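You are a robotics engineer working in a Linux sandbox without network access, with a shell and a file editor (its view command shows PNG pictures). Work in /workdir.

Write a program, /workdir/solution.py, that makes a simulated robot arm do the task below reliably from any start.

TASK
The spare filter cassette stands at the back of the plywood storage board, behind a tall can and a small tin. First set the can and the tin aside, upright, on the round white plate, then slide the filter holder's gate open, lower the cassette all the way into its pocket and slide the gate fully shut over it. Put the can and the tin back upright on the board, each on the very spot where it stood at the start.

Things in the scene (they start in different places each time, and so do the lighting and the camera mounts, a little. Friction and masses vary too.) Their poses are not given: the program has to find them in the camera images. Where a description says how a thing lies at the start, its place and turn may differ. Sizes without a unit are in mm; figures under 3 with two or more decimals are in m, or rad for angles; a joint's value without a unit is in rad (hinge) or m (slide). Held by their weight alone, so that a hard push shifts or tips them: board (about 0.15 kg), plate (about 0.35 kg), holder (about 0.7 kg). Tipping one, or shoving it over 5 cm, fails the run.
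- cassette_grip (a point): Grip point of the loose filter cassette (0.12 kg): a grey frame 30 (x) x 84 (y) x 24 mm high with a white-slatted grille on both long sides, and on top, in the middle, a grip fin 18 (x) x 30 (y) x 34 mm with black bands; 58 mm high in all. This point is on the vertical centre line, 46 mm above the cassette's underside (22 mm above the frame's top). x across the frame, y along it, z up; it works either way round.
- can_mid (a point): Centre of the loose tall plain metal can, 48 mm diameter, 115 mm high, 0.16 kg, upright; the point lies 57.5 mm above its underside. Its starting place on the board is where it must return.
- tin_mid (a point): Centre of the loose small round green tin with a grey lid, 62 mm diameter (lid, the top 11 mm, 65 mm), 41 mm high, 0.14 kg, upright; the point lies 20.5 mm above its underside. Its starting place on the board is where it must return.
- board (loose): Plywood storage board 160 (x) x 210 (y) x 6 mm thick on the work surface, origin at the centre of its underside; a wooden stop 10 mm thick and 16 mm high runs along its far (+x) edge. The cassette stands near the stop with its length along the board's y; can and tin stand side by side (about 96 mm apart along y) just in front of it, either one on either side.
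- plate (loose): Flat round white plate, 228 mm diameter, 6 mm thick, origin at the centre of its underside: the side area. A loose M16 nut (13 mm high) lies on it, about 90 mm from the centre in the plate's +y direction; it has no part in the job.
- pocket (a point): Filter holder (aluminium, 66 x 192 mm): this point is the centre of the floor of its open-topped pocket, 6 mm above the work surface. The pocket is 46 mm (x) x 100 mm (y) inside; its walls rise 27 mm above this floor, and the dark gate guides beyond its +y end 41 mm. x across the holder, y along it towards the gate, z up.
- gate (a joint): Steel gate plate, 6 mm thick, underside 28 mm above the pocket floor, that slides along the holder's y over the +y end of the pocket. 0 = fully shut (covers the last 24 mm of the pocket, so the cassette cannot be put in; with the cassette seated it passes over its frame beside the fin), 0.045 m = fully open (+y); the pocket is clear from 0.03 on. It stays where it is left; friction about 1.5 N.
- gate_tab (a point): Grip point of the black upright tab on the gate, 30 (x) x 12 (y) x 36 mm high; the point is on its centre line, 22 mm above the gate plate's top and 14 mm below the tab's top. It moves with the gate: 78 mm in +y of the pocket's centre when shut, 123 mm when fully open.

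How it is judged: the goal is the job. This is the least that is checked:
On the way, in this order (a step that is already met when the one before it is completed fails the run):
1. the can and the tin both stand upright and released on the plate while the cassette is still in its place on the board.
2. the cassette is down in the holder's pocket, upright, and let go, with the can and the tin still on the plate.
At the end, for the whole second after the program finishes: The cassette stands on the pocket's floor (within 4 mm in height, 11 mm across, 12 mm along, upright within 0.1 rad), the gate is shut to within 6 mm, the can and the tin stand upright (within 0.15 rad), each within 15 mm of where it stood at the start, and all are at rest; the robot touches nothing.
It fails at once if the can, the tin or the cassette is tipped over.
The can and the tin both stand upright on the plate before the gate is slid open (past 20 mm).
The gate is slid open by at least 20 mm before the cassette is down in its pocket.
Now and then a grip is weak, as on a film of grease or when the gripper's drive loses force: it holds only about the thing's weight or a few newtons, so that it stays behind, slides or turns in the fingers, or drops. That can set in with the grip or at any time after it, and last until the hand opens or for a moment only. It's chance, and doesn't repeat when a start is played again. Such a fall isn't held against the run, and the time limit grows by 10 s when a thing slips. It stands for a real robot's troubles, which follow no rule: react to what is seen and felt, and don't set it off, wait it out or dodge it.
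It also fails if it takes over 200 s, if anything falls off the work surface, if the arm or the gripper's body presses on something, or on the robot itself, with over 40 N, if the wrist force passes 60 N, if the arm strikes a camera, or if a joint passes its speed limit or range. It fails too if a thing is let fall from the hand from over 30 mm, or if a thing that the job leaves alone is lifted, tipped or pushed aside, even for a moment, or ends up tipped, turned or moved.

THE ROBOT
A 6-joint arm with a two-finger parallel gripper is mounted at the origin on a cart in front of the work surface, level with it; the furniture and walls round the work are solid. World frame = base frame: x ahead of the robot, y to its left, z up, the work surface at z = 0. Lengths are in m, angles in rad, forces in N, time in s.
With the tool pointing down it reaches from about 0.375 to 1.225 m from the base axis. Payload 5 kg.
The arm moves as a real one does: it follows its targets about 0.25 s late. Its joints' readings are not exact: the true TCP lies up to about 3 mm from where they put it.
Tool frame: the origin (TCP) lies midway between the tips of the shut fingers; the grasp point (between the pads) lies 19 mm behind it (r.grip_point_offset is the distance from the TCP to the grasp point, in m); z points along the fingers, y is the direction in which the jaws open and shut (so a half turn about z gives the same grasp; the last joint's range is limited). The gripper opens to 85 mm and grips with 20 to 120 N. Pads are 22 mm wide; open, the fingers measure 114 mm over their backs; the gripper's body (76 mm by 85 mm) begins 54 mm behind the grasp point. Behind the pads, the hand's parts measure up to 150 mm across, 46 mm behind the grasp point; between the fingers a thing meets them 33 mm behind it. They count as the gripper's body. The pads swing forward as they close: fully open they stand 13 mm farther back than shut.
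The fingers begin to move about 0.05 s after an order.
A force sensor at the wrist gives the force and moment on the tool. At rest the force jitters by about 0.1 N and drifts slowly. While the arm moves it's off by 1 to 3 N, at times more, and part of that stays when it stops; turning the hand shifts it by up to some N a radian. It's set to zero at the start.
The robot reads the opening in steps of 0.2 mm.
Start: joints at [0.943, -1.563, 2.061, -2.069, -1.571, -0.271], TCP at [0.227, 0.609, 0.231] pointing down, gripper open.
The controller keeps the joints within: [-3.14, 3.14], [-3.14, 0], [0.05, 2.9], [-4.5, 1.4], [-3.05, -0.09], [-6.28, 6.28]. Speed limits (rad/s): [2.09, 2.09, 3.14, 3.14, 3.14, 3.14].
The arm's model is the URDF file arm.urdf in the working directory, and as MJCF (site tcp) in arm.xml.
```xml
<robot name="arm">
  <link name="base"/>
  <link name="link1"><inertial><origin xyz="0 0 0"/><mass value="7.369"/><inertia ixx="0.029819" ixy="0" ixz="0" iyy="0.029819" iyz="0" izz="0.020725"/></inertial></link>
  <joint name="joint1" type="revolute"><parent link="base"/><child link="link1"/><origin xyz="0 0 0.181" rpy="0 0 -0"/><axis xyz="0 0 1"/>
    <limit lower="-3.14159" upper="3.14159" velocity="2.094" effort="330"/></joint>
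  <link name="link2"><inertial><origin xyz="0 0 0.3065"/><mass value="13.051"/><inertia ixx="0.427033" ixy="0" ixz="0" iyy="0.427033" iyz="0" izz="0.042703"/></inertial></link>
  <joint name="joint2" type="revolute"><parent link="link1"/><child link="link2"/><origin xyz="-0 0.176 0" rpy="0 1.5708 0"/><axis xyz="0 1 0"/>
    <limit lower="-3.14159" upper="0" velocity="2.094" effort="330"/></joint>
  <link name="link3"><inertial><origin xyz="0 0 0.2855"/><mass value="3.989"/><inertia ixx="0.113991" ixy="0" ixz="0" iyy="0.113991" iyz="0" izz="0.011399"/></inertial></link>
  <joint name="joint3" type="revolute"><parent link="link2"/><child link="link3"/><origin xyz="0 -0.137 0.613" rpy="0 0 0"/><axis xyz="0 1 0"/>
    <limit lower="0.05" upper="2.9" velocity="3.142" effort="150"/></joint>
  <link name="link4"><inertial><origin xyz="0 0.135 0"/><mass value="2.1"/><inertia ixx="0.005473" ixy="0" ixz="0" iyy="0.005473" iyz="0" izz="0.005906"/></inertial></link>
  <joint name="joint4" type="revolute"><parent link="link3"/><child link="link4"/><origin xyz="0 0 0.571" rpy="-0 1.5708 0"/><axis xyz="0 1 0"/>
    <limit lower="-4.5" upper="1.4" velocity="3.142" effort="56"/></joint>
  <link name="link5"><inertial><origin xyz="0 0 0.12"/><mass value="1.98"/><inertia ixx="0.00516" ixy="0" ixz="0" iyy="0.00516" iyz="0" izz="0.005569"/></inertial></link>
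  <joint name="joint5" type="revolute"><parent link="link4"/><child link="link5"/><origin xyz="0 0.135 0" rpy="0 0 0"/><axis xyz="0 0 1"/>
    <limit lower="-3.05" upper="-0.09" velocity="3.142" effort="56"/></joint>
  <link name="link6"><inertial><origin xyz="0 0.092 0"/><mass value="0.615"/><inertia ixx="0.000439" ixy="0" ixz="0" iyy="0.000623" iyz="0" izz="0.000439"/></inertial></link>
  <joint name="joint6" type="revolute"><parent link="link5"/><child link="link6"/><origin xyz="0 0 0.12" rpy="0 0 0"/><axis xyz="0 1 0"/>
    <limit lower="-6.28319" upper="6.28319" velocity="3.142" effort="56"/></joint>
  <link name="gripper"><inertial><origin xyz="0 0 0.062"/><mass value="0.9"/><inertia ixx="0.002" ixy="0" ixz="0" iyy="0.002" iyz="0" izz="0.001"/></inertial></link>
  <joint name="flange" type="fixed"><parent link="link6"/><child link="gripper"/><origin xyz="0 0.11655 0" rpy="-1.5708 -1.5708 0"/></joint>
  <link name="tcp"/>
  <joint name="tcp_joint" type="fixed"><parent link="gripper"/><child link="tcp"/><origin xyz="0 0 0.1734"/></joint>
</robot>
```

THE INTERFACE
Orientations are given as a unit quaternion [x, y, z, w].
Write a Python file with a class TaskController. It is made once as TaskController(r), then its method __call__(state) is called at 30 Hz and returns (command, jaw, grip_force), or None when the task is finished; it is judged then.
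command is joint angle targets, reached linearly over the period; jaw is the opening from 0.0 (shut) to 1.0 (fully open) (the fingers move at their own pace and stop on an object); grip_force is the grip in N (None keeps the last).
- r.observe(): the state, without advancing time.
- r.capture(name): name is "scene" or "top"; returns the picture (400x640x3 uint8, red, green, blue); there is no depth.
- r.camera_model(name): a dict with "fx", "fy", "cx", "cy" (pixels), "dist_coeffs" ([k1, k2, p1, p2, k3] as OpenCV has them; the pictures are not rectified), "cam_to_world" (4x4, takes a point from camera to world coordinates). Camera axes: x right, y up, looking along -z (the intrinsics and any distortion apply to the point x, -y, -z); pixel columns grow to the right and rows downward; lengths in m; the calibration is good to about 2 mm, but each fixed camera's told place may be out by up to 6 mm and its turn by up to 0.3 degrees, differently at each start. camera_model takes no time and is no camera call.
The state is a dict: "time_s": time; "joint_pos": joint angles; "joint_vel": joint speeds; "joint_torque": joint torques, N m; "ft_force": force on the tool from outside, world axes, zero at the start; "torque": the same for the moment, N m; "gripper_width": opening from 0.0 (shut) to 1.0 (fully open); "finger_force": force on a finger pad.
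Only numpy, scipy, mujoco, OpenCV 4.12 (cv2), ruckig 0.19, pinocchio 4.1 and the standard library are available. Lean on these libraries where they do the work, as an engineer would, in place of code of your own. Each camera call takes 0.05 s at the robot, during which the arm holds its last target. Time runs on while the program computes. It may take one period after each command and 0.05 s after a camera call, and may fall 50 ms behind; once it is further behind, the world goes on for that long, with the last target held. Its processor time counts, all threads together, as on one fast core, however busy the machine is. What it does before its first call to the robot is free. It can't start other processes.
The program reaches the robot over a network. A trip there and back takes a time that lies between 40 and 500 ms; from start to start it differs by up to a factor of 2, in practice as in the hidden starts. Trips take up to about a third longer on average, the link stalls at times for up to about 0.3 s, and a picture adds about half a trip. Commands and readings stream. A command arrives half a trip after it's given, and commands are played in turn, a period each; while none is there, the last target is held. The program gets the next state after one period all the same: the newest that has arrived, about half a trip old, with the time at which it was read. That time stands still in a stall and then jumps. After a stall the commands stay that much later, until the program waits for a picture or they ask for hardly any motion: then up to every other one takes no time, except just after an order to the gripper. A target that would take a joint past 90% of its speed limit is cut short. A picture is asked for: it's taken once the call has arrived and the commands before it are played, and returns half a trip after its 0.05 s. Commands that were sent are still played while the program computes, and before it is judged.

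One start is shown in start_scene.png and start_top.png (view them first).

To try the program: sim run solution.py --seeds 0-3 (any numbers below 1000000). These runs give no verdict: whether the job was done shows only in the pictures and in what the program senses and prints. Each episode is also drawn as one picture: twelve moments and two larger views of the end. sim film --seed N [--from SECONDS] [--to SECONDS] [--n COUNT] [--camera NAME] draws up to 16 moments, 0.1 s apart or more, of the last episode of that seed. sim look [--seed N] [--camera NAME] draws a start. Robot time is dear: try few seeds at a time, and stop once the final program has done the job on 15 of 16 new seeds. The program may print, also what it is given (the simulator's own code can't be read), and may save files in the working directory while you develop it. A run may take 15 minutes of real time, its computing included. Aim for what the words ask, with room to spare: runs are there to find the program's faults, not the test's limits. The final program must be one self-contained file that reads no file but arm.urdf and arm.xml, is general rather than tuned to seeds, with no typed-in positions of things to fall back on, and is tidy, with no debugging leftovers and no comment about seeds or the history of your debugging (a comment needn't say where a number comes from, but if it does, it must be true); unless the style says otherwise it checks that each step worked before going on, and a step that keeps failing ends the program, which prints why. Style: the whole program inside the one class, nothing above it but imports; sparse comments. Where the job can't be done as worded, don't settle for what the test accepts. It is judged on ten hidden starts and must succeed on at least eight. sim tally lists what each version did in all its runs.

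View /workdir/start_scene.png

View /workdir/start_top.png

```bash
cd /workdir; ls -la; cat arm.xml; sim --help; nproc; python -V
```

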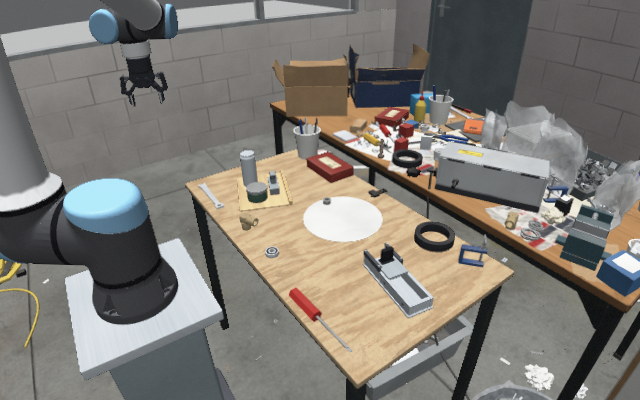

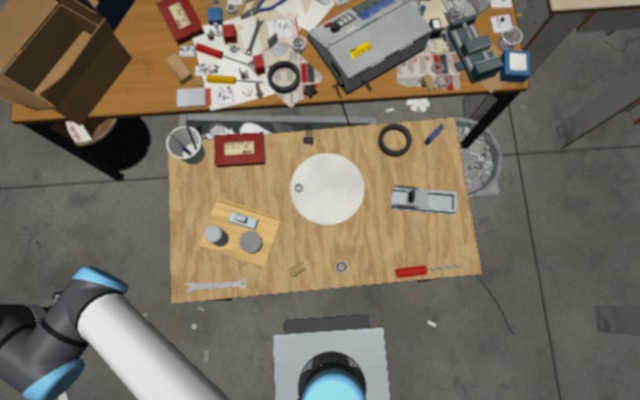

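```text
total 732
drwxr-xr-x  3 agent agent   4096 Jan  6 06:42 .
drwxr-xr-x 23 root  root    4096 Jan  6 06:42 ..
-rw-r--r--  1 agent agent   2861 Jan  1  1970 arm.urdf
-rw-r--r--  1 agent agent   1916 Jan  1  1970 arm.xml
drwxr-xr-x  2 agent agent   4096 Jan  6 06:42 pics
-rw-r--r--  1 agent agent 383366 Jan  1  1970 start_scene.png
-rw-r--r--  1 agent agent 342300 Jan  1  1970 start_top.png
<mujoco model="arm">
  <compiler angle="radian" eulerseq="XYZ"/>
  <worldbody>
    <body name="link1" pos="0 0 0.181" euler="0 0 -0">
      <joint name="joint1" axis="0 0 1" range="-3.14159 3.14159" armature="7.38"/>
      <inertial pos="0 0 0" mass="7.369" fullinertia="0.029819 0.029819 0.020725 0 0 0"/>
      <body name="link2" pos="-0 0.176 0" euler="0 1.5708 0">
        <joint name="joint2" axis="0 1 0" range="-3.14159 0" armature="7.38"/>
        <inertial pos="0 0 0.3065" mass="13.051" fullinertia="0.427033 0.427033 0.042703 0 0 0"/>
        <body name="link3" pos="0 -0.137 0.613" euler="0 0 0">
          <joint name="joint3" axis="0 1 0" range="0.05 2.9" armature="2.77"/>
          <inertial pos="0 0 0.2855" mass="3.989" fullinertia="0.113991 0.113991 0.011399 0 0 0"/>
          <body name="link4" pos="0 0 0.571" euler="-0 1.5708 0">
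            <joint name="joint4" axis="0 1 0" range="-4.5 1.4" armature="0.847"/>
            <inertial pos="0 0.135 0" mass="2.1" fullinertia="0.005473 0.005473 0.005906 0 0 0"/>
            <body name="link5" pos="0 0.135 0" euler="0 0 0">
              <joint name="joint5" axis="0 0 1" range="-3.05 -0.09" armature="0.839"/>
              <inertial pos="0 0 0.12" mass="1.98" fullinertia="0.00516 0.00516 0.005569 0 0 0"/>
              <body name="link6" pos="0 0 0.12" euler="0 0 0">
                <joint name="joint6" axis="0 1 0" range="-6.28319 6.28319" armature="0.833"/>
                <inertial pos="0 0.092 0" mass="0.615" fullinertia="0.000439 0.000623 0.000439 0 0 0"/>
                <body name="gripper" pos="0 0.11655 0" euler="-1.5708 -1.5708 0">
                  <inertial pos="0 0 0.062" mass="0.9" diaginertia="0.002 0.002 0.001"/>
                  <site name="tcp" pos="0 0 0.1734"/>
                </body>
              </body>
            </body>
          </body>
        </body>
      </body>
    </body>
  </worldbody>
</mujoco>usage: sim [-h] {run,look,film,tally} ...

positional arguments:
  {run,look,film,tally}

options:
  -h, --help            show this help message and exit
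4
Python 3.13.15
```

```bash
cd /workdir; for c in run look film tally; do sim $c --help; done; ls pics; sim tally; pip list 2>/dev/null
```

```bash
cd /workdir; python -c "
import cv2
a=cv2.imread('start_scene.png')[130:340,180:480];b=cv2.imread('start_top.png')[110:320,170:470]
cv2.imwrite('/tmp/a.png',cv2.resize(a,None,fx=5,fy=5,interpolation=cv2.INTER_CUBIC));cv2.imwrite('/tmp/b.png',cv2.resize(b,None,fx=5,fy=5,interpolation=cv2.INTER_CUBIC))"
```

View /tmp/a.png

View /tmp/b.png

```text
usage: sim run [-h] [--seeds SEEDS] [--film] program

positional arguments:
  program

options:
  -h, --help     show this help message and exit
  --seeds SEEDS
  --film
usage: sim look [-h] [--seed SEED] [--camera CAMERA]

options:
  -h, --help       show this help message and exit
  --seed SEED
  --camera CAMERA
usage: sim film [-h] [--seed SEED] [--from START] [--to STOP] [--n N]
                [--camera CAMERA]

options:
  -h, --help       show this help message and exit
  --seed SEED
  --from START
  --to STOP
  --n N
  --camera CAMERA
usage: sim tally [-h] [program]

positional arguments:
  program

options:
  -h, --help  show this help message and exit
no runs yet
```

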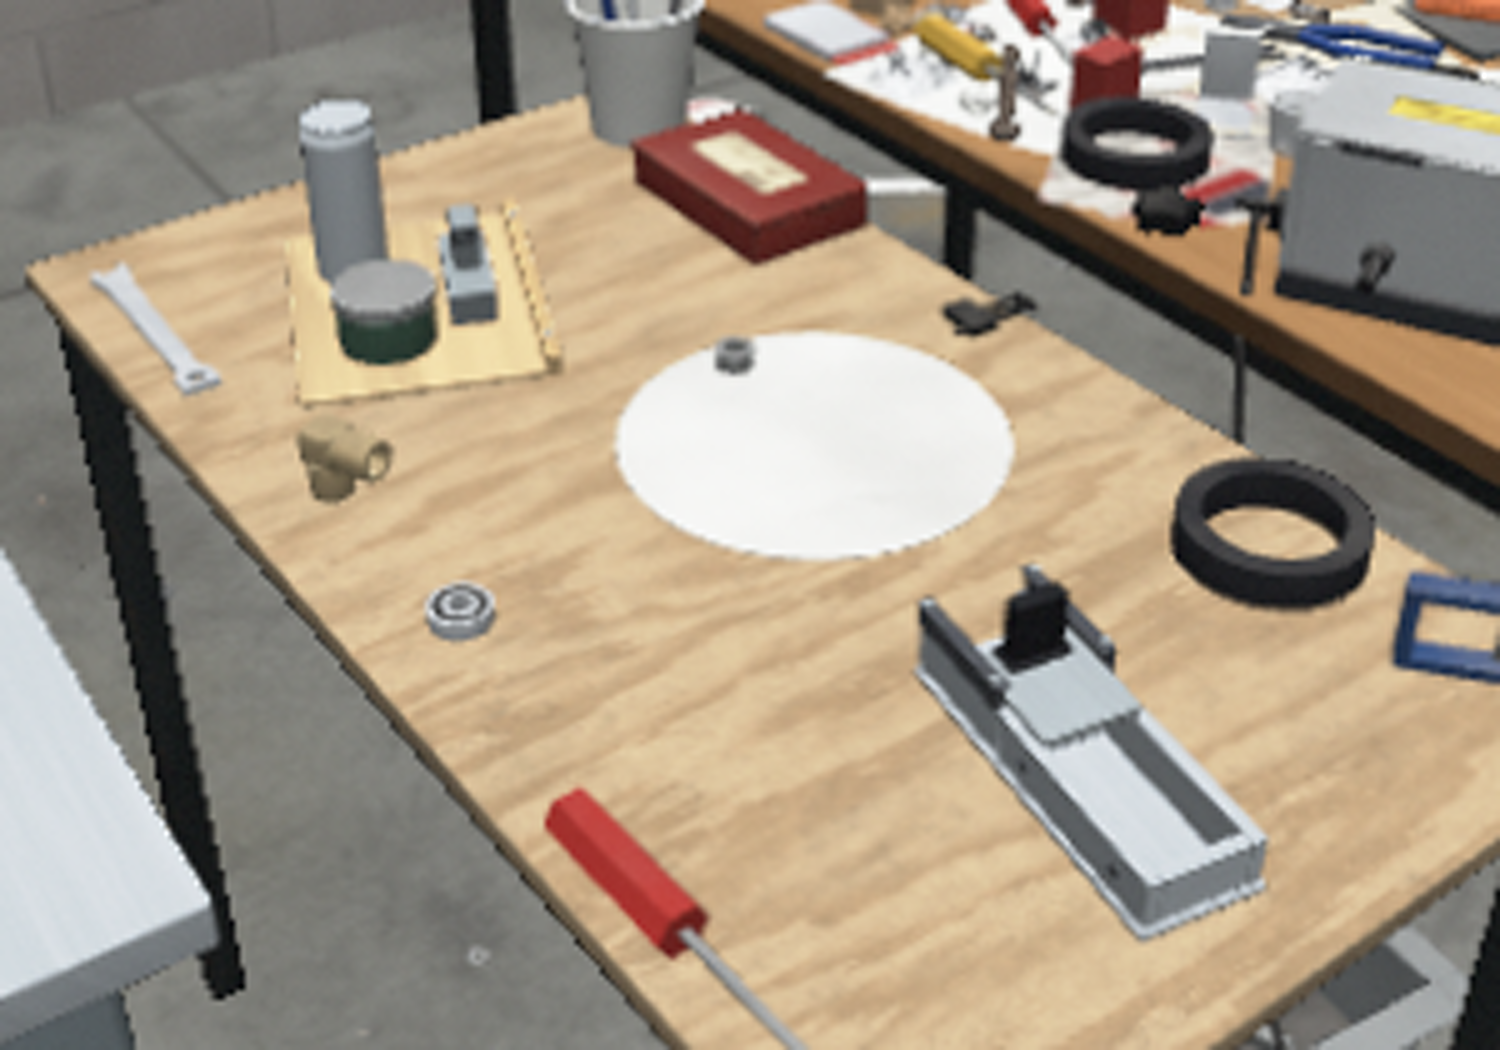

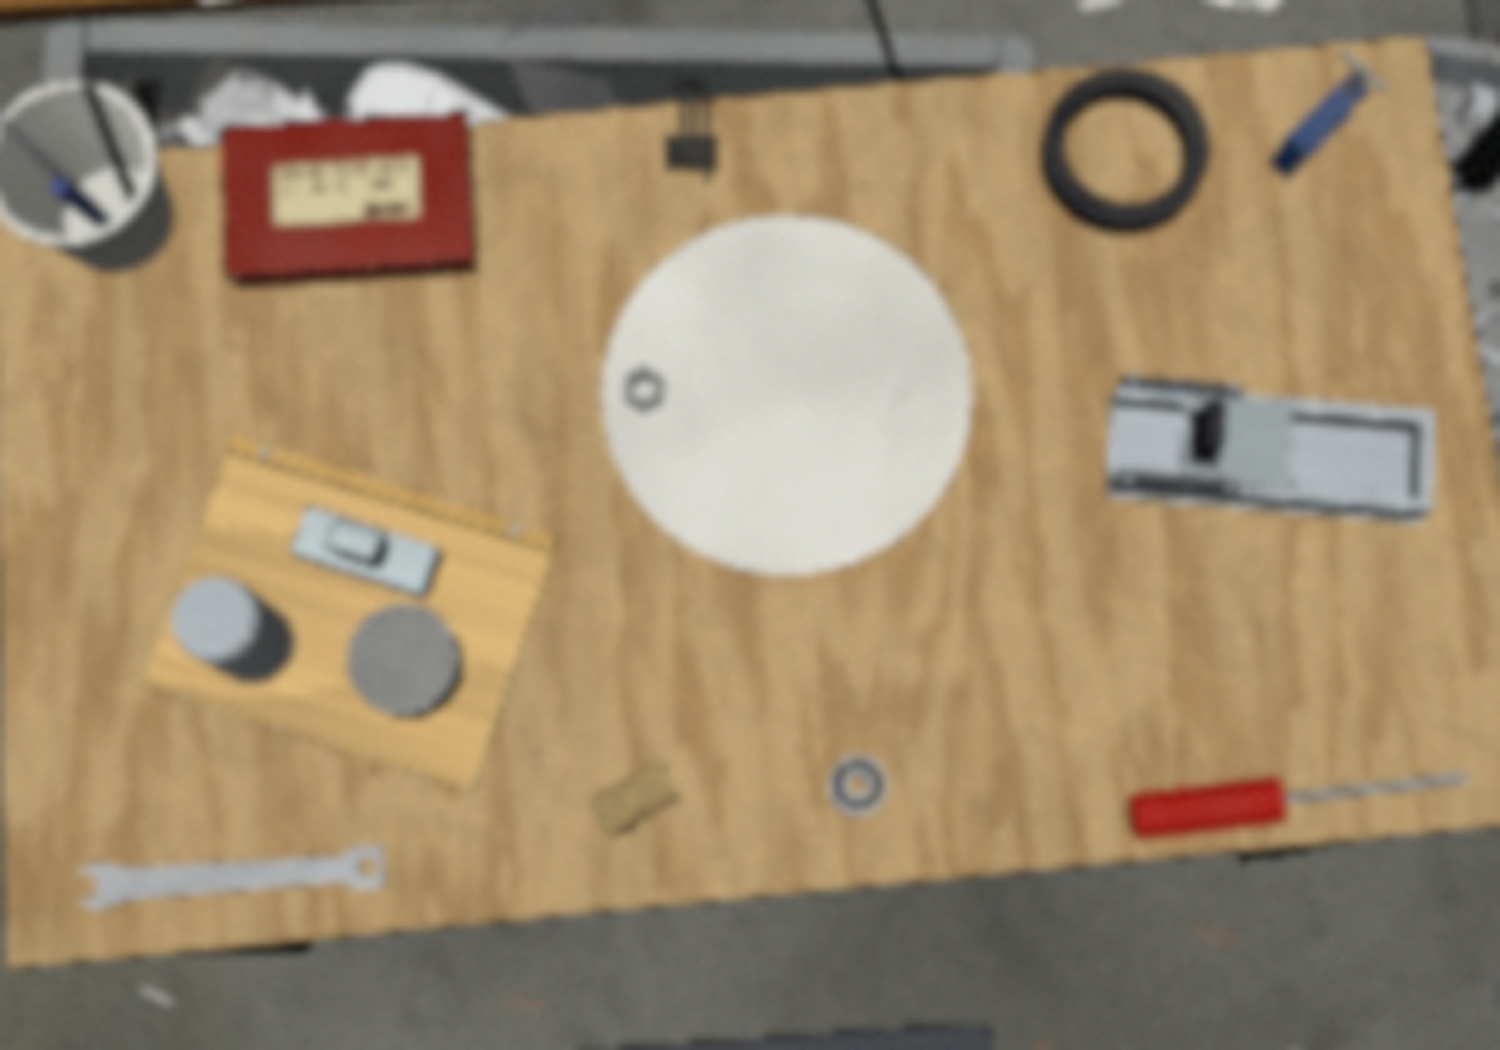

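```bash
cd /workdir; time sim look --seed 1; sim look --seed 1 --camera top; ls pics
```

```text
picture: /workdir/pics/look_1.png
picture: /workdir/pics/look_2.png
look_1.png
look_2.png

real	0m5.305s
user	0m0.037s
sys	0m0.000s
```

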